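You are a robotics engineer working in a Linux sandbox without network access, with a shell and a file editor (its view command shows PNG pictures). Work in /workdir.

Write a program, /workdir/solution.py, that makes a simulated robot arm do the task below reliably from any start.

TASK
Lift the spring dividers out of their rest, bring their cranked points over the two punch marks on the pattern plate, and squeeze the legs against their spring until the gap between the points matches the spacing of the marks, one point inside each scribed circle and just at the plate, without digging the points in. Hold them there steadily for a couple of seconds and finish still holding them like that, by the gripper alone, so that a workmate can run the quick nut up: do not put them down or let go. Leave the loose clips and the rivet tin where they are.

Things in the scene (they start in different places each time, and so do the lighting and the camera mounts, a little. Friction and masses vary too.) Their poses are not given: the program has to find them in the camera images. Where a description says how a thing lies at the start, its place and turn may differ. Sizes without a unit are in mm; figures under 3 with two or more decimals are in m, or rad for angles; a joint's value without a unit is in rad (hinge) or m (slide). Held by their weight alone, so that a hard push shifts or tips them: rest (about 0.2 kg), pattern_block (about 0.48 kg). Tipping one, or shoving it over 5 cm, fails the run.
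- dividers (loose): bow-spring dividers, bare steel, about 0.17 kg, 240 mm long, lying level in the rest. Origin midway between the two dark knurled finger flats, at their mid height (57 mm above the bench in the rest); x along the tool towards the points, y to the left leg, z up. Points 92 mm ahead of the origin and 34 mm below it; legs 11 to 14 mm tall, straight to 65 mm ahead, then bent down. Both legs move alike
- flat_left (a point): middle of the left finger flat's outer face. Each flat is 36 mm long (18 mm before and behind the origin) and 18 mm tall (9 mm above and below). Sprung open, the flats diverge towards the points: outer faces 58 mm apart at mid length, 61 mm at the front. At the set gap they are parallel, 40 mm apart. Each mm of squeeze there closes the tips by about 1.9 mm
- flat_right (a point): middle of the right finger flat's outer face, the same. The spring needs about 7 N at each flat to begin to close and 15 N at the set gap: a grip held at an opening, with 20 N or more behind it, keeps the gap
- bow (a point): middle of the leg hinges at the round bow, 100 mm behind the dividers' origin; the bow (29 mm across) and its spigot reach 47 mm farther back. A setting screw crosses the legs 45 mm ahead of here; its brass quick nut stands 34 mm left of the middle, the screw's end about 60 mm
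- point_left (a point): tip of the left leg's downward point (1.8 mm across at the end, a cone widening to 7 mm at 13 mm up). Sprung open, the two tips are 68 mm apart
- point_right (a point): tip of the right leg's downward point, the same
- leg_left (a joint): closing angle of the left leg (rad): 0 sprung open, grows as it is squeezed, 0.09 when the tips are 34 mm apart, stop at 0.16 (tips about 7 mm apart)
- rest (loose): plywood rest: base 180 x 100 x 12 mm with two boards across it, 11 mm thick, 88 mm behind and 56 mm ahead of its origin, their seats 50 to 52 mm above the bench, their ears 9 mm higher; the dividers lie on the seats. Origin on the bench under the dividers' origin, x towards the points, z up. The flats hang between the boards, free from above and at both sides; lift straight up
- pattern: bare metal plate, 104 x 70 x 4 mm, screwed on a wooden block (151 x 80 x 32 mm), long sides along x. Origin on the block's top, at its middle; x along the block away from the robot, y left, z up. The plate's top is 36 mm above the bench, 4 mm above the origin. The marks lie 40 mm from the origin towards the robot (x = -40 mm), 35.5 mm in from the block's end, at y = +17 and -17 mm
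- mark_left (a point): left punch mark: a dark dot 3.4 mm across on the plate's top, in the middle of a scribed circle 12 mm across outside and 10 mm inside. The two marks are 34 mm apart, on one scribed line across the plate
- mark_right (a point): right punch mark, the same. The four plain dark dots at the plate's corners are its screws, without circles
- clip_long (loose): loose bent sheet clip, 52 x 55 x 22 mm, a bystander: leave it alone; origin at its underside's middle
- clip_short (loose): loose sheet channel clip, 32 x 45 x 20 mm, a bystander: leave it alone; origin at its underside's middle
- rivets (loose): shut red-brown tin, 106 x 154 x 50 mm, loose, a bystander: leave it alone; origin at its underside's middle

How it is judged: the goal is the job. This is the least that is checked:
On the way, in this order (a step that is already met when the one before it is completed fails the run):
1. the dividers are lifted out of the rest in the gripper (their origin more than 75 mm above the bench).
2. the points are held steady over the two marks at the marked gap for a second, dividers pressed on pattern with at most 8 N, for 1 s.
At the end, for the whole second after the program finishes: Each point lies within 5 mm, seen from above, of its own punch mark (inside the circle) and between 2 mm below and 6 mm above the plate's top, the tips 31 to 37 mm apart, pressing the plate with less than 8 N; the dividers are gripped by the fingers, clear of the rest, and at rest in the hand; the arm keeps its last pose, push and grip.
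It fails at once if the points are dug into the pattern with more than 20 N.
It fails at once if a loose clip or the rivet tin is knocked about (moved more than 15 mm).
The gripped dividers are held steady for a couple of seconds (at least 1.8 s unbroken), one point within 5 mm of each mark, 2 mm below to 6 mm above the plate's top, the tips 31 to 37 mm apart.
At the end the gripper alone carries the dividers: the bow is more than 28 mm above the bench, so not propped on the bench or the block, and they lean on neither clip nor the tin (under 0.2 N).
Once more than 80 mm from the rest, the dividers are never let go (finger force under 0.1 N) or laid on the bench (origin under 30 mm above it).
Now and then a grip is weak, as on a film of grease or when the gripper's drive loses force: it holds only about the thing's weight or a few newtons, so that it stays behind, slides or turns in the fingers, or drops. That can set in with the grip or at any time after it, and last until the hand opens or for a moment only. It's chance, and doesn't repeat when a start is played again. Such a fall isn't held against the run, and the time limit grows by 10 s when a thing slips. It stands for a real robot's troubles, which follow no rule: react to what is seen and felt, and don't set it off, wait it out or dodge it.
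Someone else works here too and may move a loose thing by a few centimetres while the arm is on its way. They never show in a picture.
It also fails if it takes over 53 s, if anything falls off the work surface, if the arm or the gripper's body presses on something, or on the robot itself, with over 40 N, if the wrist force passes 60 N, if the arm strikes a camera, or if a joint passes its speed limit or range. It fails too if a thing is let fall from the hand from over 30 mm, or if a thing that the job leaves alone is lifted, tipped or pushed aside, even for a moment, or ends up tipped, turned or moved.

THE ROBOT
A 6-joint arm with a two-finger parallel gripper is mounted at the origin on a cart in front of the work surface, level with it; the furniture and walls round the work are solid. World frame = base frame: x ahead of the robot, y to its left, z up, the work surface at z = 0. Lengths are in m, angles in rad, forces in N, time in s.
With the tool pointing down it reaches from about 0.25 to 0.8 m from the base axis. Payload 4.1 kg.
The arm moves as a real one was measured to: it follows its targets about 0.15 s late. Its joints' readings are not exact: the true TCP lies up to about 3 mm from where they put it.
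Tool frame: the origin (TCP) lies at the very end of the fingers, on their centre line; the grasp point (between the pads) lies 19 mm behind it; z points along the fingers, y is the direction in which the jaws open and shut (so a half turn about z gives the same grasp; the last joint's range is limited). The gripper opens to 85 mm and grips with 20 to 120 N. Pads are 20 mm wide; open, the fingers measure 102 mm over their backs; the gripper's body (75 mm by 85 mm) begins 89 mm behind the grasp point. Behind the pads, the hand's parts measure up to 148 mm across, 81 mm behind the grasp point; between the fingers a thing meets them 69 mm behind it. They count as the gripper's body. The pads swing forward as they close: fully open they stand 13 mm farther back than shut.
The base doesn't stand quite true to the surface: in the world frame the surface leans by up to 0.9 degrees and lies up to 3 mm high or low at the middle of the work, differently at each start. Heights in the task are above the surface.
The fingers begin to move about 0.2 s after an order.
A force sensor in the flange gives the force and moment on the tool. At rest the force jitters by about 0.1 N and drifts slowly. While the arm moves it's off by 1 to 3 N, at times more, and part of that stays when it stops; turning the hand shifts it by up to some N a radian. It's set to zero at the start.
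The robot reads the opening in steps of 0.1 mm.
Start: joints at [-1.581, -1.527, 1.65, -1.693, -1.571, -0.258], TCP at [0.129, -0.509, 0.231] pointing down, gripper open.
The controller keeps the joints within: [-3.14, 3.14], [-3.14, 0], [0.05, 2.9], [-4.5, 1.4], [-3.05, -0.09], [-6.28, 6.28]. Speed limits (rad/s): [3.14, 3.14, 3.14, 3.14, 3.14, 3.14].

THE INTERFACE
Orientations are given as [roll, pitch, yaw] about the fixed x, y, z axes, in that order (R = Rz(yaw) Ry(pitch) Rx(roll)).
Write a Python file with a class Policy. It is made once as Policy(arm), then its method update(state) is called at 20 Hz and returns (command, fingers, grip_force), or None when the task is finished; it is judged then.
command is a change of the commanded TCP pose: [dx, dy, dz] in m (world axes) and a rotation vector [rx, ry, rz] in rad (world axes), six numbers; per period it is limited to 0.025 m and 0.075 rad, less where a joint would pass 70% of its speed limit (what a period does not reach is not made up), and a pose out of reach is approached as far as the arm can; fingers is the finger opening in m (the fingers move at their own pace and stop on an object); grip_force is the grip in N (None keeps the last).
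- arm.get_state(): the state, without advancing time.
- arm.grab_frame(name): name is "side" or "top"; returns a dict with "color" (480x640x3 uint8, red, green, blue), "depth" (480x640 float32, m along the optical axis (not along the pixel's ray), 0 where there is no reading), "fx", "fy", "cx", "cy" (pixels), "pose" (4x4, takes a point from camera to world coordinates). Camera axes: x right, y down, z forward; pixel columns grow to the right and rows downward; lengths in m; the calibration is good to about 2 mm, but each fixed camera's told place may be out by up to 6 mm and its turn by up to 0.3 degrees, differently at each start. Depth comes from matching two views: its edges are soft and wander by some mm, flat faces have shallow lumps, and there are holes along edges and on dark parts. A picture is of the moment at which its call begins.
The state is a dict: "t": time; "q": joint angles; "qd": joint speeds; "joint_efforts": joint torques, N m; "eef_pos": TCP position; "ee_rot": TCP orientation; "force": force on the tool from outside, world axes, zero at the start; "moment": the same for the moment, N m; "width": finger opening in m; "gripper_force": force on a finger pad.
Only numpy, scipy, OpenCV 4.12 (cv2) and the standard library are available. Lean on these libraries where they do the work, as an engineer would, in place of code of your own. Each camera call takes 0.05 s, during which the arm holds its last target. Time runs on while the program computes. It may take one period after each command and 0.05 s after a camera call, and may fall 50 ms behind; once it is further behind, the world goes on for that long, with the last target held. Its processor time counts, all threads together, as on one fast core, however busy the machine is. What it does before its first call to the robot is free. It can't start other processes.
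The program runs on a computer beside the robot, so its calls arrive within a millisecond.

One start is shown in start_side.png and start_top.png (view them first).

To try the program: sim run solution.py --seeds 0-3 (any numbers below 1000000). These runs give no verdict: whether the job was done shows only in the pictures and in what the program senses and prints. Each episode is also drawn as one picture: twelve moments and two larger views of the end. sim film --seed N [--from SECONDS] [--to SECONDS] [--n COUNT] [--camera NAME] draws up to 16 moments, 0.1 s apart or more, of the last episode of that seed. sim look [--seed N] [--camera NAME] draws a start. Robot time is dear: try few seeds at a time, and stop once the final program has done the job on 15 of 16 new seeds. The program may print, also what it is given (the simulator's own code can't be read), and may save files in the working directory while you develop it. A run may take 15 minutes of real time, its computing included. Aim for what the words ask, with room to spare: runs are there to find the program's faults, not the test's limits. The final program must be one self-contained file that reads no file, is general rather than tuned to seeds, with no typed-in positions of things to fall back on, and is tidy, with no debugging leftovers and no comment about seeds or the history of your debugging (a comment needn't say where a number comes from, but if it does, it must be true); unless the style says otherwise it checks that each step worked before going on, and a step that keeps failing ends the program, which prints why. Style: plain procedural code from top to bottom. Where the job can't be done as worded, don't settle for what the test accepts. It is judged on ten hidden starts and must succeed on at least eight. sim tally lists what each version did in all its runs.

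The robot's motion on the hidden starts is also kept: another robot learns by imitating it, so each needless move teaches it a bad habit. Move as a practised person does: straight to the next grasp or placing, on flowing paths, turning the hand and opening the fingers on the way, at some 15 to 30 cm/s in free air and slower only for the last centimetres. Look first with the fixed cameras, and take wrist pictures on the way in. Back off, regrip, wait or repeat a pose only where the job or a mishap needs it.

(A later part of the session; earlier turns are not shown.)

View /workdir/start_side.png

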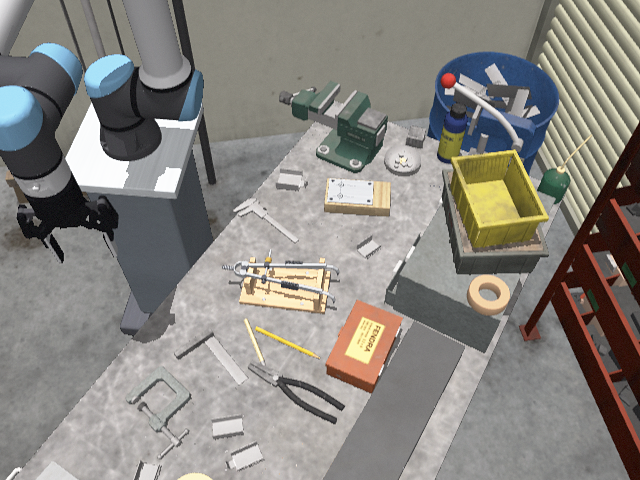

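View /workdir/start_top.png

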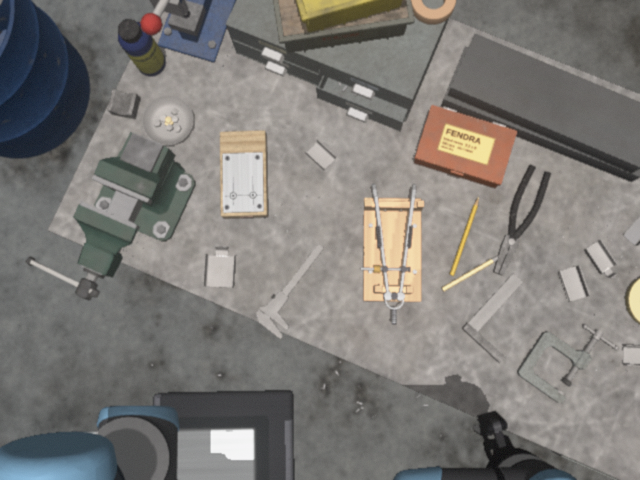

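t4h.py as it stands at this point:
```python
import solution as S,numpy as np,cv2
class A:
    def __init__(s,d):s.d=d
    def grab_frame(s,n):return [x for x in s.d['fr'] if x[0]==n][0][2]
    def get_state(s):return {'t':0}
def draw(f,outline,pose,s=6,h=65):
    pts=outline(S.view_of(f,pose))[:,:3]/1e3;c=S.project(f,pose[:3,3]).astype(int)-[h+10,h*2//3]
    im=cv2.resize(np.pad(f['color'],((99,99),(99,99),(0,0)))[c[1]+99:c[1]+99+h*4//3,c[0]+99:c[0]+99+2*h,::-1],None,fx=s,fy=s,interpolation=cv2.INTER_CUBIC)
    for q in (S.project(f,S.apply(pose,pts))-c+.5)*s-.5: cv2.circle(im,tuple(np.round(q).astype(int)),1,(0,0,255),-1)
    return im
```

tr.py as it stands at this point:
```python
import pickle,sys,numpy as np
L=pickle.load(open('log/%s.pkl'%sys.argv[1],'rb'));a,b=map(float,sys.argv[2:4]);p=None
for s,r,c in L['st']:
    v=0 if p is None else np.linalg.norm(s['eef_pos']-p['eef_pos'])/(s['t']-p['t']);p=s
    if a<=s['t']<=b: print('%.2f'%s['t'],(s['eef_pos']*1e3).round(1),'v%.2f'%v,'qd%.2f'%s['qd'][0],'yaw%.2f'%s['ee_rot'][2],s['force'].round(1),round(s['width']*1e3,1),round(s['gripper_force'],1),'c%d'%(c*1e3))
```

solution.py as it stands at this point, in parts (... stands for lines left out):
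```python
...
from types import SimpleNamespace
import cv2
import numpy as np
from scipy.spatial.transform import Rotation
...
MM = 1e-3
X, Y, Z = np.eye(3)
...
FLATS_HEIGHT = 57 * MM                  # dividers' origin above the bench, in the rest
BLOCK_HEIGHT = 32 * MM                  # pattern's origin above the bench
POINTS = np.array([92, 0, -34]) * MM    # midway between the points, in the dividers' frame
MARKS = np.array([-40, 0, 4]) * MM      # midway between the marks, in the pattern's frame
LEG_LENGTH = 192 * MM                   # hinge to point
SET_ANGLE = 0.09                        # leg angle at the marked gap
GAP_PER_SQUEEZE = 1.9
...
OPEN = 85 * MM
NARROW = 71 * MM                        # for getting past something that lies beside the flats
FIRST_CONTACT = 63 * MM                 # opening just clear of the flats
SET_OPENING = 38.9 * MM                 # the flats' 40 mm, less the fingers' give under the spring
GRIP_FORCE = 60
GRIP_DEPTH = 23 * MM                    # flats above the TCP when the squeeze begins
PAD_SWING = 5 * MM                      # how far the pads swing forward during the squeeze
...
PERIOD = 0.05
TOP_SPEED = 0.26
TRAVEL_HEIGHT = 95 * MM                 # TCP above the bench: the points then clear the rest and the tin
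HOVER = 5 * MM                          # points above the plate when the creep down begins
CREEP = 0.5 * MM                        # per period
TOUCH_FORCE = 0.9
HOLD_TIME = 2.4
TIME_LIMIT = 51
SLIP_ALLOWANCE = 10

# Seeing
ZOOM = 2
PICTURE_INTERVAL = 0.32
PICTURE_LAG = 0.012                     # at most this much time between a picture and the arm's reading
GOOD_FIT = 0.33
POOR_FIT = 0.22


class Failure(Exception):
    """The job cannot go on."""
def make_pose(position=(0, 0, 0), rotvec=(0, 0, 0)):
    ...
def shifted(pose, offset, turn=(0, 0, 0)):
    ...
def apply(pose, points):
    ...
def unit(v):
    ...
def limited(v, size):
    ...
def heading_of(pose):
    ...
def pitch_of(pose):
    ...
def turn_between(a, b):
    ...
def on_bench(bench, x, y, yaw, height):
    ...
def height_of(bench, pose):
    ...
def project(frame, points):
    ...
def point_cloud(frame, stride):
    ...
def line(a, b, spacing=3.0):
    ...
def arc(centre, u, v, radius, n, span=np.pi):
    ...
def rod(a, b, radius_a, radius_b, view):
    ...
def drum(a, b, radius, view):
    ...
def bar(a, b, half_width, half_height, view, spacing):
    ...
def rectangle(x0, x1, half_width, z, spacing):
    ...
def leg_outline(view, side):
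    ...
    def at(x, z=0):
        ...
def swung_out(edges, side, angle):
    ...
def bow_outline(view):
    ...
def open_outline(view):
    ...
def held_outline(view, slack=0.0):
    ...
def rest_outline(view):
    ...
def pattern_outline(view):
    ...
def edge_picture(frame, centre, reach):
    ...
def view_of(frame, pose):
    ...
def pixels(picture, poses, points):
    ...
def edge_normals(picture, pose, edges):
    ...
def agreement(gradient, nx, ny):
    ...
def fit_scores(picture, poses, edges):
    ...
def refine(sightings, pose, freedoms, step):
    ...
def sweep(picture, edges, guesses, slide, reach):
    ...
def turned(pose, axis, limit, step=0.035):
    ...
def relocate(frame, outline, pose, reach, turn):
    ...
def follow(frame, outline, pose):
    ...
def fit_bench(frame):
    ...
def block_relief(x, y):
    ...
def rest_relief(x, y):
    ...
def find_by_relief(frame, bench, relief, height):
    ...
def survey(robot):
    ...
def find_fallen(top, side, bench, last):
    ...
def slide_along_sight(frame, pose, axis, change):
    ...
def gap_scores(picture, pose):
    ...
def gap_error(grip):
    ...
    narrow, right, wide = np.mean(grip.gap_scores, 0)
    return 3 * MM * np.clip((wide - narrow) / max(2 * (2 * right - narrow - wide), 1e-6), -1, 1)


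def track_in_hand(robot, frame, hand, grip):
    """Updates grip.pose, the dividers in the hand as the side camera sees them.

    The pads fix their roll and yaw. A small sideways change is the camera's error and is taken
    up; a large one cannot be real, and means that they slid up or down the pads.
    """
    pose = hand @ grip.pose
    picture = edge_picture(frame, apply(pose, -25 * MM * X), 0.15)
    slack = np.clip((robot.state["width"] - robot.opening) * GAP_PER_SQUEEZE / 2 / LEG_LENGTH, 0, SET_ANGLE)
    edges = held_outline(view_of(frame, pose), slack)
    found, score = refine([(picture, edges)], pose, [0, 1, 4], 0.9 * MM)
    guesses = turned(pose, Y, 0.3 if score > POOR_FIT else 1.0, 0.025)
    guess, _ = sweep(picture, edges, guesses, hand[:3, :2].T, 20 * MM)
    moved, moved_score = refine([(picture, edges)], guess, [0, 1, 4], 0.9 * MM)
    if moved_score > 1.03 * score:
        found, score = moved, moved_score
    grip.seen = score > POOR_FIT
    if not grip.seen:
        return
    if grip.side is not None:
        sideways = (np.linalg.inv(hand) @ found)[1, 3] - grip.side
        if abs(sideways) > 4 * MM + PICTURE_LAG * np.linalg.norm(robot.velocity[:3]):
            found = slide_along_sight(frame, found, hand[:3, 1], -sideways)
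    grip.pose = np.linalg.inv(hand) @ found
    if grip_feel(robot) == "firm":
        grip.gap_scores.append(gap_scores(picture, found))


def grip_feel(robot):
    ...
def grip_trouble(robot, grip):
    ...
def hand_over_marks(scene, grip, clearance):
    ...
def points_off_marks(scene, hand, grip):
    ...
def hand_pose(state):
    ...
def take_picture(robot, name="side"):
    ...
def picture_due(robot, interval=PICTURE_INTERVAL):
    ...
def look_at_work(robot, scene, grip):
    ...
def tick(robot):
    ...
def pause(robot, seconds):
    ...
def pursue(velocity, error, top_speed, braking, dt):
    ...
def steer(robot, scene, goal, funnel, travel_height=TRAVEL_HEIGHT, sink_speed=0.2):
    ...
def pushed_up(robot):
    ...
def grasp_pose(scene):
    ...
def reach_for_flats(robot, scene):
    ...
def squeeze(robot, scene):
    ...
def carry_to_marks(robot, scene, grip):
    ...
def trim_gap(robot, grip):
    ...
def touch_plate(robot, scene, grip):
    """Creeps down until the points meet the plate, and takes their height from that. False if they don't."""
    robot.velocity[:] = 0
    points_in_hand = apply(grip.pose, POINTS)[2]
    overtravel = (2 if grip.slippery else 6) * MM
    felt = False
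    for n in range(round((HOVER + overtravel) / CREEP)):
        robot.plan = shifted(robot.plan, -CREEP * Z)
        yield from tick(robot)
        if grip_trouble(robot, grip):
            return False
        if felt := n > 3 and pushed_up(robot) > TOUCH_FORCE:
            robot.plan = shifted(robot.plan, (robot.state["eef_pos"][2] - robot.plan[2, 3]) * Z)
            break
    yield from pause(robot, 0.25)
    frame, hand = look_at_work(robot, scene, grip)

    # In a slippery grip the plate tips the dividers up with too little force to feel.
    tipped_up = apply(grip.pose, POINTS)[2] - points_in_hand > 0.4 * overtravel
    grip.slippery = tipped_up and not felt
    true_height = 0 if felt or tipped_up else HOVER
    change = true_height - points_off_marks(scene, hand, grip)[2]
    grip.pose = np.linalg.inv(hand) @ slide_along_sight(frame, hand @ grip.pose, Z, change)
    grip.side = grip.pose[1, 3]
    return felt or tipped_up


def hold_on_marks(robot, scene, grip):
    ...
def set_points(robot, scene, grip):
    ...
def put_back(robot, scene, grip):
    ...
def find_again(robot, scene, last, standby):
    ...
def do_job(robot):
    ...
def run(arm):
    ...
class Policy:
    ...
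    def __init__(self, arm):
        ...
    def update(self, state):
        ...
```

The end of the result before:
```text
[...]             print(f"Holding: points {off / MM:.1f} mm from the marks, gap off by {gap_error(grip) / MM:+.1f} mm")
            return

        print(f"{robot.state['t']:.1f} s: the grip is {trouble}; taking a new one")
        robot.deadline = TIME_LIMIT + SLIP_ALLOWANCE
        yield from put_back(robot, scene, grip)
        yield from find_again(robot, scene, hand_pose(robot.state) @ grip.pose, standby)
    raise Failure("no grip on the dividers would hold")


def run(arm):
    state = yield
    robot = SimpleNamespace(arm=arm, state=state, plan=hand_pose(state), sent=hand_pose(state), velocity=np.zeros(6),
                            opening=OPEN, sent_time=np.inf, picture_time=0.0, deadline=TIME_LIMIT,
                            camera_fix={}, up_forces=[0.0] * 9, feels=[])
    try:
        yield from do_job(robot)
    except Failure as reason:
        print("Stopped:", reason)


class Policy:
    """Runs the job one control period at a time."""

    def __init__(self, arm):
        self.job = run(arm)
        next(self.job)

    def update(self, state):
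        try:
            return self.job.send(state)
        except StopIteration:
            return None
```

```bash
cd /workdir; cat > t11.py <<'E'
import solution as S,numpy as np,pickle,glob
from t4h import *
ims=[]
for f in sorted(glob.glob('log/r_*')):
    L=pickle.load(open(f,'rb'))
    if any(k in f for k in('2691','3095')): continue
    b=S.fit_bench(L['fr'][0][2]);_,st,fr=L['fr'][-1];h=S.hand_pose(st)
    p=S.on_bench(b,*S.apply(h,.132*S.X)[:2],S.heading_of(h),.032);p,sp=S.relocate(fr,S.pattern_outline,p,.02,.07)
    T=p@S.make_pose(S.MARKS-S.POINTS);c=S.project(fr,S.apply(p,S.MARKS)).astype(int)-[21,13];s=11
    im=cv2.resize(fr['color'][c[1]:c[1]+30,c[0]:c[0]+42,::-1],None,fx=s,fy=s,interpolation=cv2.INTER_CUBIC)
    m=np.zeros(im.shape[:2],np.uint8)
    for sd in(1,-1):
        P=np.array([(50,sd*15.6,0),(69,sd*16.2,0),(81,sd*16.6,-1),(90.3,sd*17,-11),(92,sd*17,-21)])/1e3
        q=np.round((S.project(fr,S.apply(T,P))-c+.5)*s-.5).astype(np.int32);cv2.polylines(m,[q],False,255,int(7/1.69*s))
    for k in cv2.findContours(m,0,1)[0]:
        for q in k[::7,0]:cv2.circle(im,tuple(q),1,(0,0,255),-1)
    cv2.putText(im,f[6:12],(5,20),0,.6,(255,0,0),2);ims.append(im)
ims=ims[:20]+[ims[0]*0]*(20-len(ims))
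cv2.imwrite('a.png',np.vstack([np.hstack(ims[i:i+4]) for i in range(0,20,4)]))
E
python3 t11.py
```

View /workdir/a.png

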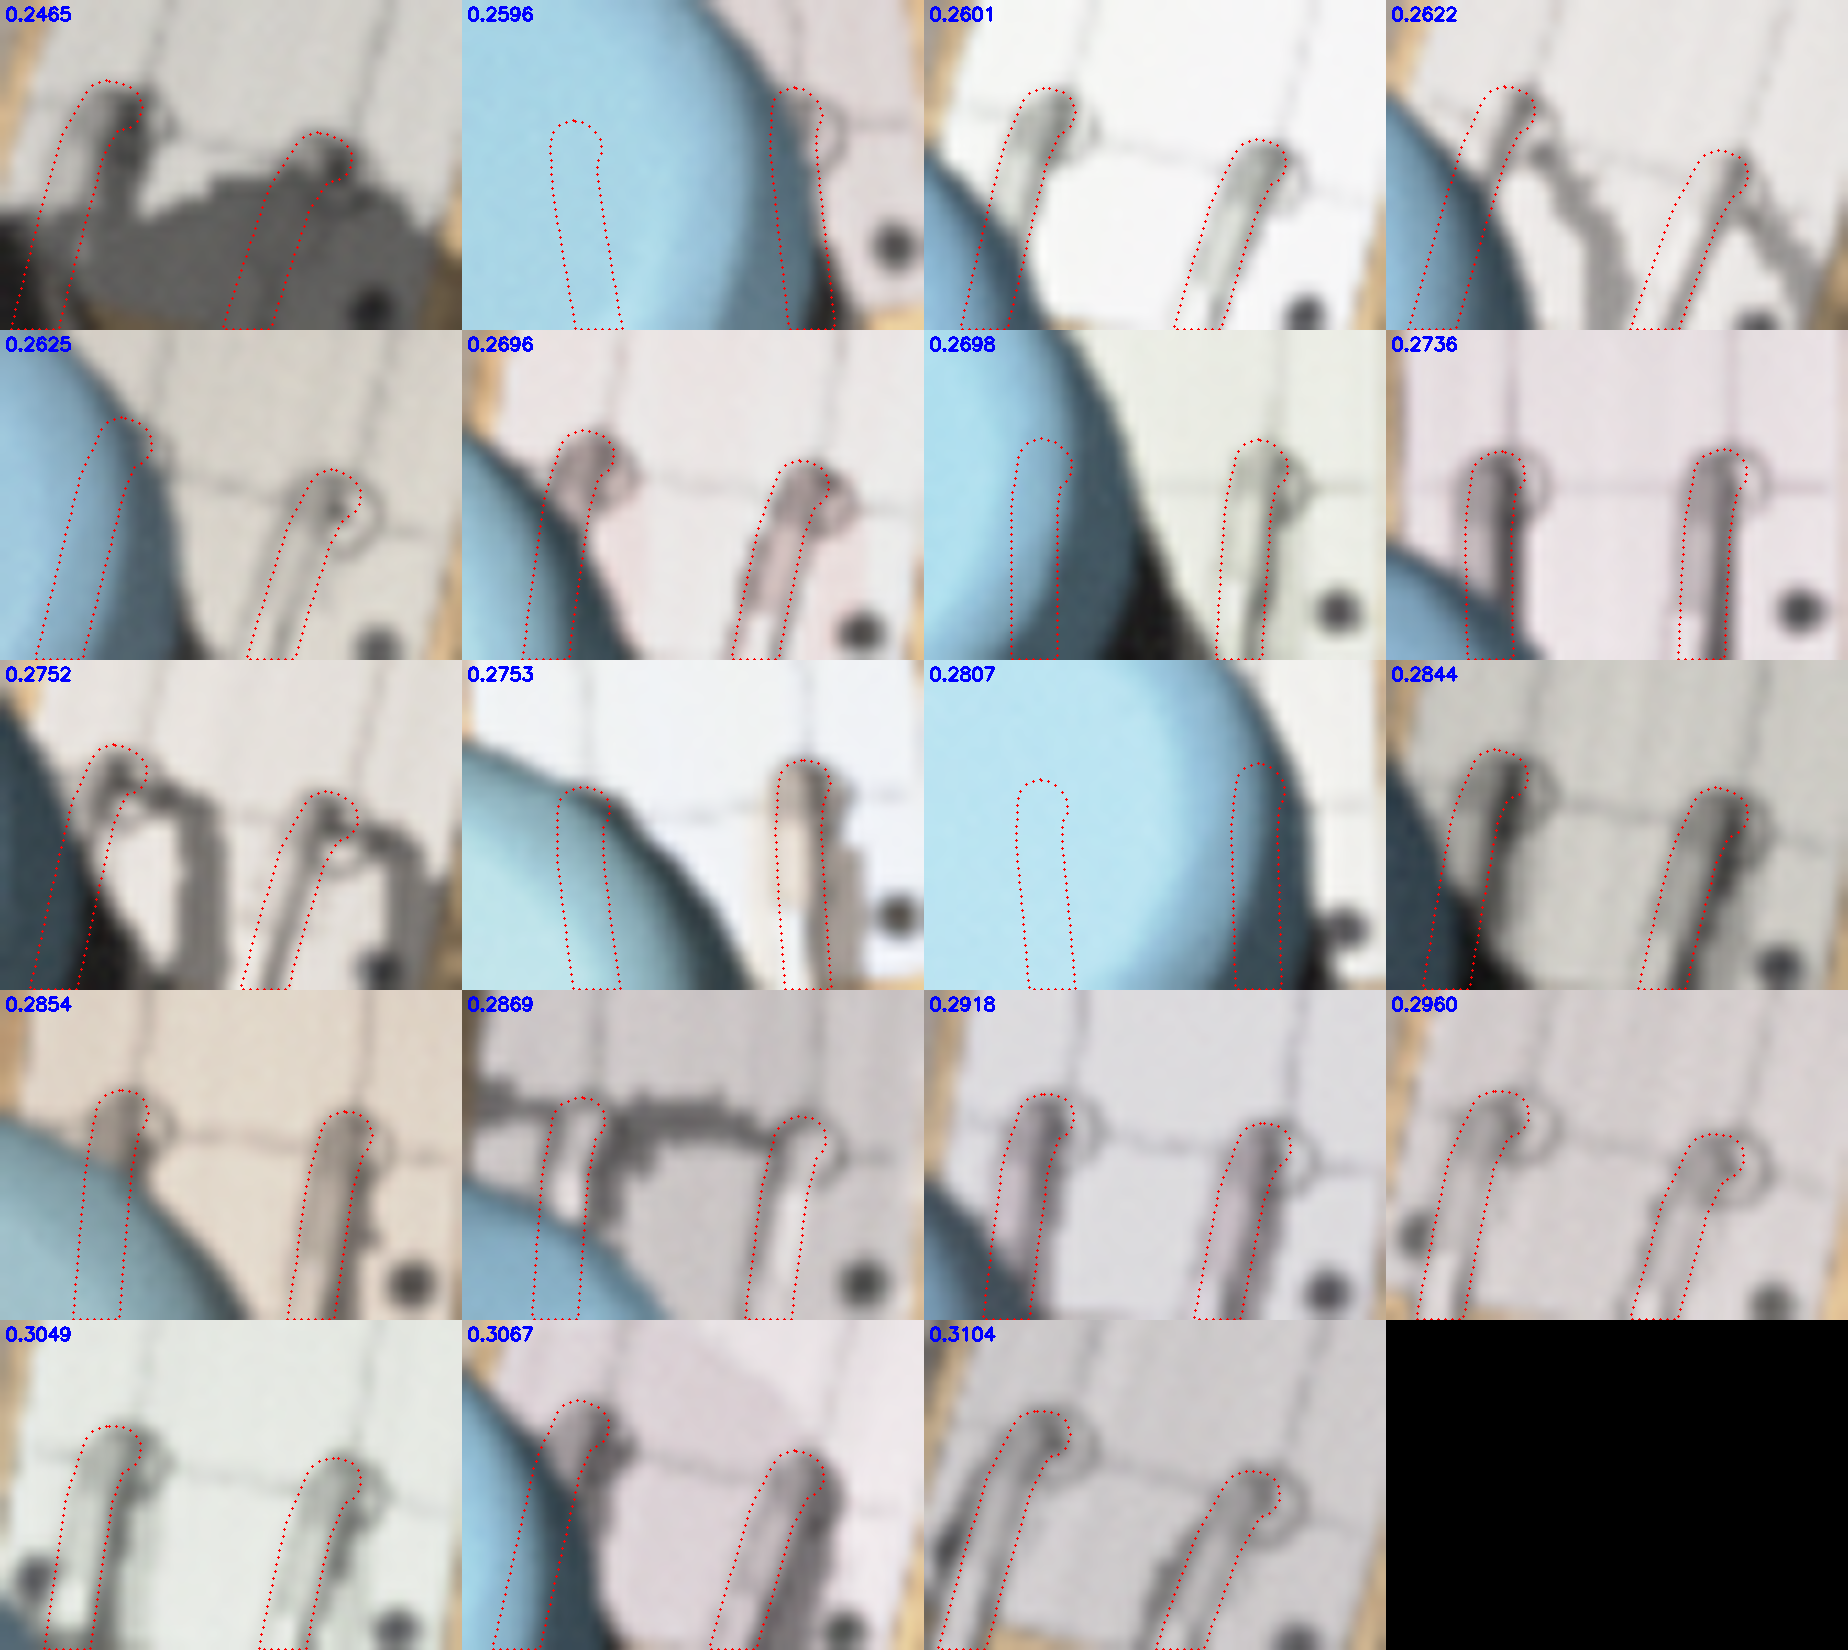

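```bash
cd /workdir; python3 - <<'E'
s=open('/workdir/solution.py').read()
def rep(a,b):
    global s
    assert s.count(a)==1,a
    s=s.replace(a,b)
rep('''    # In a slippery grip the plate tips the dividers up with too little force to feel.
    tipped_up = apply(grip.pose, POINTS)[2] - points_in_hand > 0.4 * overtravel
''','''    # In a slippery grip the plate tips the dividers up with too little force to feel. Once that
    # has been seen the plate's height is known, and pressing on it again would only tip them more.
    if grip.slippery and not felt:
        return True
    tipped_up = apply(grip.pose, POINTS)[2] - points_in_hand > 2.5 * MM
''')
rep("(2 if grip.slippery else 6)","(0.5 if grip.slippery else 6)")
rep("# at most this much time between a picture and the arm's reading","# allowance for a picture's lag behind the arm's reading")
rep('''    The pads fix their roll and yaw. A small sideways change is the camera's error and is taken
    up; a large one cannot be real, and means that they slid up or down the pads.''','''    The pads fix their roll and yaw. A small sideways change from grip.side is the camera's error
    and is taken up; a large one cannot be real, and means that they slid up or down the pads.''')
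open('/workdir/solution.py','w').write(s)
E
sim run solution.py --seeds 100-107
```

```text
seed 100: ran (9.7 s, 0.1 s of it while the program computed)
  peaks (forces smoothed over 0.04 s; joint_speed as a share of its limit): {'wrist_N': 3.5, 'joint_speed': 0.27}
  printed:
    Holding: points 0.8 mm from the marks, gap off by -0.4 mm
seed 101: ran (9.32 s, 0.12 s of it while the program computed)
  peaks (forces smoothed over 0.04 s; joint_speed as a share of its limit): {'wrist_N': 4.12, 'joint_speed': 0.27}
  printed:
    Holding: points 1.5 mm from the marks, gap off by +0.3 mm
seed 102: ran (9.39 s, 0.24 s of it while the program computed)
  peaks (forces smoothed over 0.04 s; joint_speed as a share of its limit): {'wrist_N': 3.43, 'joint_speed': 0.27}; upsets: ['pattern_block was moved 26 mm at 3.8 s']
  printed:
    Holding: points 1.1 mm from the marks, gap off by +0.1 mm
seed 103: ran (9.53 s, 0.18 s of it while the program computed)
  peaks (forces smoothed over 0.04 s; joint_speed as a share of its limit): {'wrist_N': 2.96, 'joint_speed': 0.26}; upsets: ['pattern_block was moved 18 mm at 3.7 s']
  printed:
    Holding: points 1.5 mm from the marks, gap off by +0.4 mm
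seed 104: ran (9.36 s, 0.11 s of it while the program computed)
  peaks (forces smoothed over 0.04 s; joint_speed as a share of its limit): {'wrist_N': 2.95, 'joint_speed': 0.27}
  printed:
    Holding: points 0.4 mm from the marks, gap off by -0.2 mm
seed 105: ran (9.17 s, 0.17 s of it while the program computed)
  peaks (forces smoothed over 0.04 s; joint_speed as a share of its limit): {'wrist_N': 5.4, 'joint_speed': 0.27}; upsets: ['pattern_block was moved 29 mm at 3.6 s']
  printed:
    Holding: points 0.7 mm from the marks, gap off by -0.4 mm
seed 106: ran (9.37 s, 0.12 s of it while the program computed)
  peaks (forces smoothed over 0.04 s; joint_speed as a share of its limit): {'wrist_N': 2.96, 'joint_speed': 0.27}
  printed:
    Holding: points 1.8 mm from the marks, gap off by +0.1 mm
seed 107: ran (9.37 s, 0.12 s of it while the program computed)
  peaks (forces smoothed over 0.04 s; joint_speed as a share of its limit): {'wrist_N': 2.9, 'joint_speed': 0.27}
  printed:
    Holding: points 1.6 mm from the marks, gap off by +0.3 mm
seed 100 drawn, picture: /workdir/pics/film_48_100.png
seed 101 drawn, picture: /workdir/pics/film_48_101.png
seed 102 drawn, picture: /workdir/pics/film_48_102.png
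seed 103 drawn, picture: /workdir/pics/film_48_103.png
seed 104 drawn, picture: /workdir/pics/film_48_104.png
seed 105 drawn, picture: /workdir/pics/film_48_105.png
seed 106 drawn, picture: /workdir/pics/film_48_106.png
seed 107 drawn, picture: /workdir/pics/film_48_107.png
8 run
```

```bash
cd /workdir; sim run solution.py --seeds 108-115 | grep -v drawn; python3 - <<'E'
import cv2,glob,numpy as np
ims=[]
for s in range(100,116):
    im=cv2.imread(sorted(glob.glob('pics/film_*_%d.png'%s))[-1])[675:,600:]
    c=cv2.resize(im[130:270,220:400],None,fx=2.7,fy=2.7,interpolation=cv2.INTER_CUBIC);cv2.putText(c,str(s),(5,25),0,.8,(0,0,255),2);ims.append(c)
cv2.imwrite('a.png',np.vstack([np.hstack(ims[i:i+4]) for i in range(0,16,4)]))
E
```

View /workdir/a.png

```text
seed 108: ran (9.37 s, 0.17 s of it while the program computed)
  peaks (forces smoothed over 0.04 s; joint_speed as a share of its limit): {'wrist_N': 2.94, 'joint_speed': 0.27}; upsets: ['pattern_block was moved 27 mm at 1.9 s']
  printed:
    Holding: points 1.7 mm from the marks, gap off by +0.5 mm
seed 109: ran (9.75 s, 0.2 s of it while the program computed)
  peaks (forces smoothed over 0.04 s; joint_speed as a share of its limit): {'wrist_N': 2.87, 'joint_speed': 0.27}
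  printed:
    Holding: points 1.6 mm from the marks, gap off by +1.1 mm
seed 110: ran (9.79 s, 0.19 s of it while the program computed)
  peaks (forces smoothed over 0.04 s; joint_speed as a share of its limit): {'wrist_N': 2.91, 'joint_speed': 0.48}
  printed:
    Holding: points 1.0 mm from the marks, gap off by -0.2 mm
seed 111: ran (9.52 s, 0.17 s of it while the program computed)
  peaks (forces smoothed over 0.04 s; joint_speed as a share of its limit): {'wrist_N': 3.33, 'joint_speed': 0.3}
  printed:
    Holding: points 0.7 mm from the marks, gap off by -0.9 mm
seed 112: ran (9.51 s, 0.16 s of it while the program computed)
  peaks (forces smoothed over 0.04 s; joint_speed as a share of its limit): {'wrist_N': 3.17, 'joint_speed': 0.27}
  printed:
    Holding: points 0.9 mm from the marks, gap off by -0.6 mm
seed 113: ran (9.5 s, 0.1 s of it while the program computed)
  peaks (forces smoothed over 0.04 s; joint_speed as a share of its limit): {'wrist_N': 3.31, 'joint_speed': 0.27}
  printed:
    Holding: points 2.0 mm from the marks, gap off by +0.8 mm
seed 114: ran (9.55 s, 0.25 s of it while the program computed)
  peaks (forces smoothed over 0.04 s; joint_speed as a share of its limit): {'wrist_N': 2.89, 'joint_speed': 0.28}
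  printed:
    Holding: points 1.6 mm from the marks, gap off by +0.8 mm
seed 115: ran (10.85 s, 0.1 s of it while the program computed)
  peaks (forces smoothed over 0.04 s; joint_speed as a share of its limit): {'wrist_N': 3.45, 'joint_speed': 0.27}
  printed:
    4.8 s: the points are not steady on the marks; setting them again
    6.2 s: the points are not steady on the marks; setting them again
    Holding: points 1.0 mm from the marks, gap off by +0.1 mm
8 run
```

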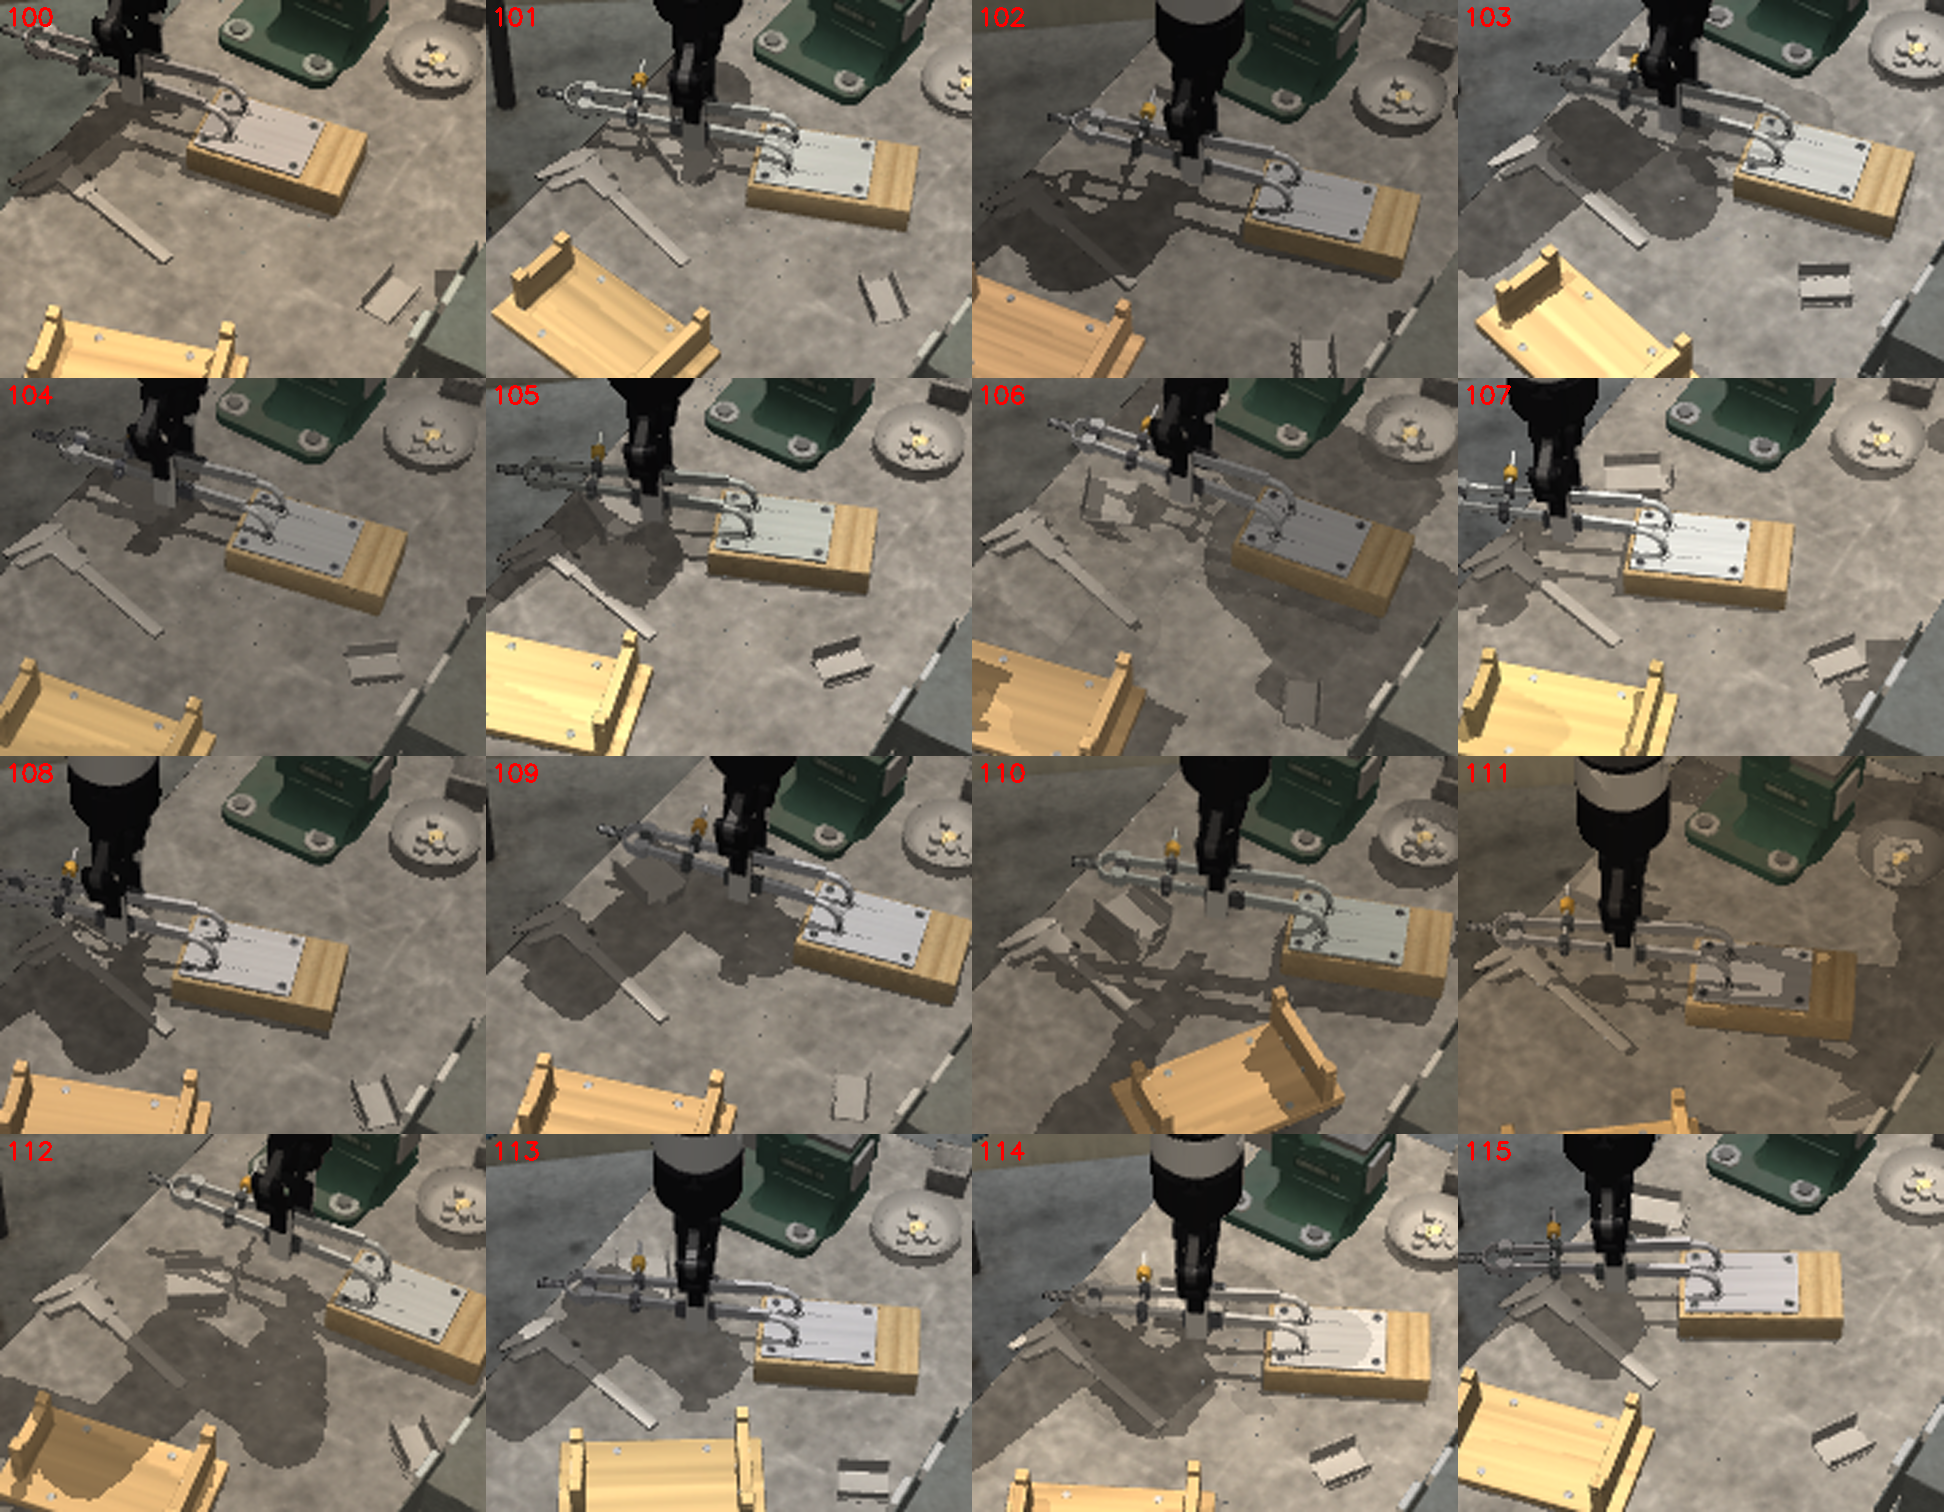

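```bash
cd /workdir; cat solution.py hook.py > dbg.py; sim run dbg.py --seeds 115 | tee o.txt; n=$(grep -o 'r_0\.[0-9]*' o.txt); python3 tr.py $n 3.9 7.2; python3 -c "
import pickle
for t in pickle.load(open('log/$n.pkl','rb'))['tr']:print(t)"
```

```text
seed 115: ran (9.22 s, 0.27 s of it while the program computed)
  peaks (forces smoothed over 0.04 s; joint_speed as a share of its limit): {'wrist_N': 3.47, 'joint_speed': 0.27}
  printed:
    slide [0. 0. 1.] -0.5
    Holding: points 0.5 mm from the marks, gap off by +0.1 mm
    minscore 0.47 inhand [(7.57, -1.1, -0.9, 17.5, -1.0, 0.53, True, 39.2)]
    r_0.2838
seed 115 drawn, picture: /workdir/pics/film_57_115.png
1 run
3.92 [ 404.5 -249.1   93.8] v0.27 qd0.44 yaw0.10 [ 2.3 -1.1 -0.9] 39.2 15.1 c3
3.97 [ 406.5 -237.4   93. ] v0.24 qd0.39 yaw0.10 [ 1.7 -1.8  0.1] 39.2 15.1 c3
4.02 [ 408.2 -227.3   91. ] v0.21 qd0.34 yaw0.11 [ 1.3 -1.6 -0.5] 39.2 15.1 c72
4.12 [ 410.4 -212.1   85.2] v0.16 qd0.20 yaw0.11 [ 1.5 -1.9 -2.1] 39.2 15.1 c1
4.17 [ 411.4 -206.7   81.8] v0.13 qd0.22 yaw0.11 [ 2.  -2.6 -1.1] 39.2 15.1 c2
4.22 [ 412. -201.   77.] v0.15 qd0.19 yaw0.11 [ 1.8 -1.6 -1.2] 39.2 15.1 c85
4.32 [ 412.6 -193.4   68.5] v0.11 qd0.09 yaw0.11 [ 2.1 -1.6 -1.7] 39.2 15.1 c4
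4.37 [ 412.9 -191.4   65.3] v0.08 qd0.07 yaw0.11 [ 2.  -1.6 -1.5] 39.2 15.1 c2
4.42 [ 413.  -189.7   62.1] v0.07 qd0.05 yaw0.11 [ 1.5 -1.9 -1.8] 39.2 15.1 c1
4.47 [ 413.1 -188.6   59.8] v0.05 qd0.03 yaw0.11 [ 1.5 -1.9 -1.4] 39.2 15.1 c1
4.52 [ 413.2 -188.1   58.3] v0.03 qd0.02 yaw0.11 [ 1.8 -2.2 -1.4] 39.2 15.1 c0
4.57 [ 413.2 -187.8   57.2] v0.02 qd0.01 yaw0.11 [ 1.9 -2.4 -1.3] 39.2 15.1 c1
4.62 [ 413.2 -187.6   56.4] v0.02 qd0.00 yaw0.11 [ 1.8 -2.1 -1.4] 39.2 15.1 c1
4.67 [ 413.2 -187.6   55.7] v0.01 qd0.00 yaw0.11 [ 2.2 -2.  -1.6] 39.2 15.1 c1
4.72 [ 413.2 -187.5   55.1] v0.01 qd0.00 yaw0.11 [ 2.3 -2.3 -1.3] 39.2 15.1 c1
4.77 [ 413.2 -187.5   54.6] v0.01 qd0.00 yaw0.11 [ 2.1 -1.9 -1.6] 39.2 15.1 c1
4.82 [ 413.2 -187.5   54.1] v0.01 qd0.00 yaw0.11 [ 2.3 -2.  -1.4] 39.2 15.1 c2
4.87 [ 413.2 -187.5   53.6] v0.01 qd-0.00 yaw0.11 [ 2.5 -1.8 -1.3] 39.2 15.1 c2
4.92 [ 413.2 -187.5   53.1] v0.01 qd-0.00 yaw0.11 [ 2.3 -1.8 -1.7] 39.2 15.1 c2
4.97 [ 413.2 -187.5   52.6] v0.01 qd0.00 yaw0.11 [ 2.5 -1.6 -1.5] 39.2 15.1 c1
5.02 [ 413.2 -187.5   52.1] v0.01 qd-0.00 yaw0.11 [ 2.  -1.8 -1.4] 39.2 15.1 c1
5.07 [ 413.2 -187.5   51.6] v0.01 qd0.00 yaw0.11 [ 1.9 -2.1 -1. ] 39.2 15.1 c1
5.12 [ 413.2 -187.5   51.1] v0.01 qd-0.00 yaw0.11 [ 1.9 -2.3 -0.8] 39.2 15.1 c1
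5.17 [ 413.3 -187.5   50.6] v0.01 qd-0.00 yaw0.11 [ 1.6 -2.3 -0.6] 39.2 15.2 c2
5.22 [ 413.3 -187.5   50.2] v0.01 qd0.00 yaw0.11 [ 1.7 -2.2  0.2] 39.2 15.2 c1
5.27 [ 413.3 -187.5   49.7] v0.01 qd0.00 yaw0.11 [ 2.1 -1.8  0.2] 39.2 15.2 c1
5.32 [ 413.3 -187.5   49.5] v0.00 qd0.00 yaw0.11 [ 1.9 -2.2  0.1] 39.2 15.2 c1
5.37 [ 413.3 -187.5   49.7] v0.00 qd-0.00 yaw0.11 [ 2.2 -1.9  0.3] 39.2 15.2 c1
5.42 [ 413.3 -187.5   49.9] v0.00 qd-0.00 yaw0.11 [ 2.4 -1.7 -0.3] 39.2 15.2 c1
5.47 [ 413.3 -187.5   50. ] v0.00 qd0.00 yaw0.11 [ 2.  -1.8 -0.5] 39.2 15.1 c85
5.57 [ 413.3 -187.5   50.1] v0.00 qd0.00 yaw0.11 [ 1.7 -2.1 -0.6] 39.2 15.1 c1
5.62 [ 413.3 -187.5   50.1] v0.00 qd-0.00 yaw0.11 [ 2.1 -2.2 -0.5] 39.2 15.1 c1
5.67 [ 413.3 -187.5   50.1] v0.00 qd-0.00 yaw0.11 [ 2.1 -2.2 -0.7] 39.2 15.1 c2
5.72 [ 413.3 -187.5   50.1] v0.00 qd-0.00 yaw0.11 [ 2.1 -1.9 -0.6] 39.2 15.1 c2
5.77 [ 413.3 -187.5   50.1] v0.00 qd0.00 yaw0.11 [ 2.  -2.1 -0.5] 39.2 15.1 c1
5.82 [ 413.3 -187.5   50.1] v0.00 qd0.00 yaw0.11 [ 2.1 -2.  -0.5] 39.2 15.1 c70
5.92 [ 413.3 -187.5   50.1] v0.00 qd-0.00 yaw0.11 [ 1.9 -2.  -0.7] 39.2 15.1 c1
5.97 [ 413.3 -187.5   50.1] v0.00 qd0.00 yaw0.11 [ 2.2 -1.7 -0.6] 39.2 15.1 c2
6.02 [ 413.3 -187.5   50.1] v0.00 qd-0.00 yaw0.11 [ 2.  -2.3 -0.6] 39.2 15.1 c1
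6.07 [ 413.3 -187.5   50.1] v0.00 qd0.00 yaw0.11 [ 2.  -2.1 -0.6] 39.2 15.1 c1
6.12 [ 413.3 -187.5   50.1] v0.00 qd0.00 yaw0.11 [ 2.  -2.  -0.6] 39.2 15.1 c2
6.17 [ 413.3 -187.5   50.1] v0.00 qd-0.00 yaw0.11 [ 2.1 -1.9 -0.4] 39.2 15.1 c79
6.27 [ 413.3 -187.5   50.1] v0.00 qd-0.00 yaw0.11 [ 2.1 -2.1 -0.5] 39.2 15.1 c1
6.32 [ 413.3 -187.5   50.1] v0.00 qd-0.00 yaw0.11 [ 2.  -2.1 -0.6] 39.2 15.1 c2
6.37 [ 413.3 -187.5   50.1] v0.00 qd-0.00 yaw0.11 [ 1.9 -1.8 -0.7] 39.2 15.1 c1
6.42 [ 413.3 -187.5   50.1] v0.00 qd0.00 yaw0.11 [ 2.  -1.9 -0.4] 39.2 15.1 c1
6.47 [ 413.3 -187.5   50.1] v0.00 qd-0.00 yaw0.11 [ 2.  -2.1 -0.4] 39.2 15.1 c1
6.52 [ 413.3 -187.5   50.1] v0.00 qd-0.00 yaw0.11 [ 2.  -2.1 -0.5] 39.2 15.1 c75
6.62 [ 413.3 -187.5   50.1] v0.00 qd0.00 yaw0.11 [ 1.9 -2.  -0.6] 39.2 15.1 c1
6.67 [ 413.3 -187.5   50.1] v0.00 qd0.00 yaw0.11 [ 2.3 -1.9 -0.4] 39.2 15.1 c1
6.72 [ 413.3 -187.5   50.1] v0.00 qd-0.00 yaw0.11 [ 2.  -2.1 -0.5] 39.2 15.1 c1
6.77 [ 413.3 -187.5   50.1] v0.00 qd0.00 yaw0.11 [ 2.1 -2.  -0.3] 39.2 15.1 c1
6.82 [ 413.3 -187.5   50.1] v0.00 qd0.00 yaw0.11 [ 2.2 -2.  -0.9] 39.2 15.1 c2
6.87 [ 413.3 -187.5   50.1] v0.00 qd0.00 yaw0.11 [ 1.9 -2.1 -0.4] 39.2 15.1 c74
6.97 [ 413.3 -187.5   50.1] v0.00 qd0.00 yaw0.11 [ 1.8 -2.  -0.5] 39.2 15.1 c0
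7.02 [ 413.3 -187.5   50.1] v0.00 qd0.00 yaw0.11 [ 1.9 -1.8 -0.5] 39.2 15.1 c1
7.07 [ 413.3 -187.5   50.1] v0.00 qd-0.00 yaw0.11 [ 2.1 -2.  -0.5] 39.2 15.1 c1
7.12 [ 413.3 -187.5   50.1] v0.00 qd0.00 yaw0.11 [ 2.1 -2.  -0.5] 39.2 15.1 c1
7.17 [ 413.3 -187.5   50.1] v0.00 qd0.00 yaw0.11 [ 2.  -2.  -0.5] 39.2 15.1 c1
(2.97, -1.4, -1.3, 18.0, 0.0, 0.47, True, 39.4)
(3.32, -1.4, -1.3, 18.0, -0.2, 0.51, True, 39.2)
(3.67, -1.8, -0.9, 18.0, 0.3, 0.55, True, 39.2)
(4.02, -1.4, -1.3, 18.0, -0.7, 0.54, True, 39.2)
(4.22, -1.1, -1.3, 18.0, -0.2, 0.55, True, 39.2)
(5.47, -1.1, -1.3, 18.0, -1.0, 0.53, True, 39.2)
(5.82, -1.1, -0.9, 17.5, -1.0, 0.52, True, 39.2)
(6.17, -1.1, -0.9, 17.5, -1.0, 0.53, True, 39.2)
(6.52, -1.1, -0.9, 17.5, -1.0, 0.53, True, 39.2)
(6.87, -1.1, -0.9, 17.5, -1.0, 0.53, True, 39.2)
(7.22, -1.1, -0.9, 17.5, -0.8, 0.53, True, 39.2)
(7.57, -1.1, -0.9, 17.5, -1.0, 0.53, True, 39.2)
```

```bash
cd /workdir; sim tally; grep -n -i -E "seed|open\(|pickle|debug" solution.py; awk 'length>120' solution.py; mkdir -p dev; mv *.py *.txt a.png b.png m_*.png data log dev/ 2>/dev/null; mv dev/solution.py .; rm -rf __pycache__; ls
```

```text
versions 1-8: 24 runs
version 9, i_stay.py: 1 runs, on seeds 14; peak wrist force 4 N, highest fall 14 mm, largest shift of a thing to be left alone 0 mm
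version 10, i_mom.py: 1 runs, on seeds 15; peak wrist force 3 N, highest fall 600 mm, largest shift of a thing to be left alone 826 mm
version 11, i_drop.py: 1 runs, on seeds 12; peak wrist force 5 N, highest fall 48 mm, largest shift of a thing to be left alone 0 mm
version 12, i_drop2.py: 3 runs, on seeds 16-18; peak wrist force 26 N, highest fall 46 mm, largest shift of a thing to be left alone 0 mm
version 13, i_weak.py: 2 runs, on seeds 19-20; peak wrist force 6 N, highest fall 3 mm, largest shift of a thing to be left alone 0 mm
version 14, i_drop2.py: 2 runs, on seeds 17-18; peak wrist force 39 N, highest fall 43 mm, largest shift of a thing to be left alone 0 mm
version 15, i_mom.py: 1 runs, on seeds 21; peak wrist force 50 N, highest fall 54 mm, largest shift of a thing to be left alone 0 mm
version 16, i_weak.py: 2 runs, on seeds 19-20; peak wrist force 4 N, highest fall 2 mm, largest shift of a thing to be left alone 0 mm
version 17, i_drop2.py: 2 runs, on seeds 17-18; peak wrist force 19 N, highest fall 40 mm, largest shift of a thing to be left alone 0 mm
version 18, i_mom.py: 1 runs, on seeds 21; peak wrist force 17 N, highest fall 68 mm, largest shift of a thing to be left alone 0 mm
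version 19, solution.py as it stands: 16 runs, on seeds 100-115; peak wrist force 5 N, highest fall 0 mm, largest shift of a thing to be left alone 0 mm
version 20, dbg.py: 1 runs, on seeds 115; peak wrist force 4 N, highest fall 0 mm, largest shift of a thing to be left alone 0 mm
dev
pics
solution.py
start_side.png
start_top.png
```

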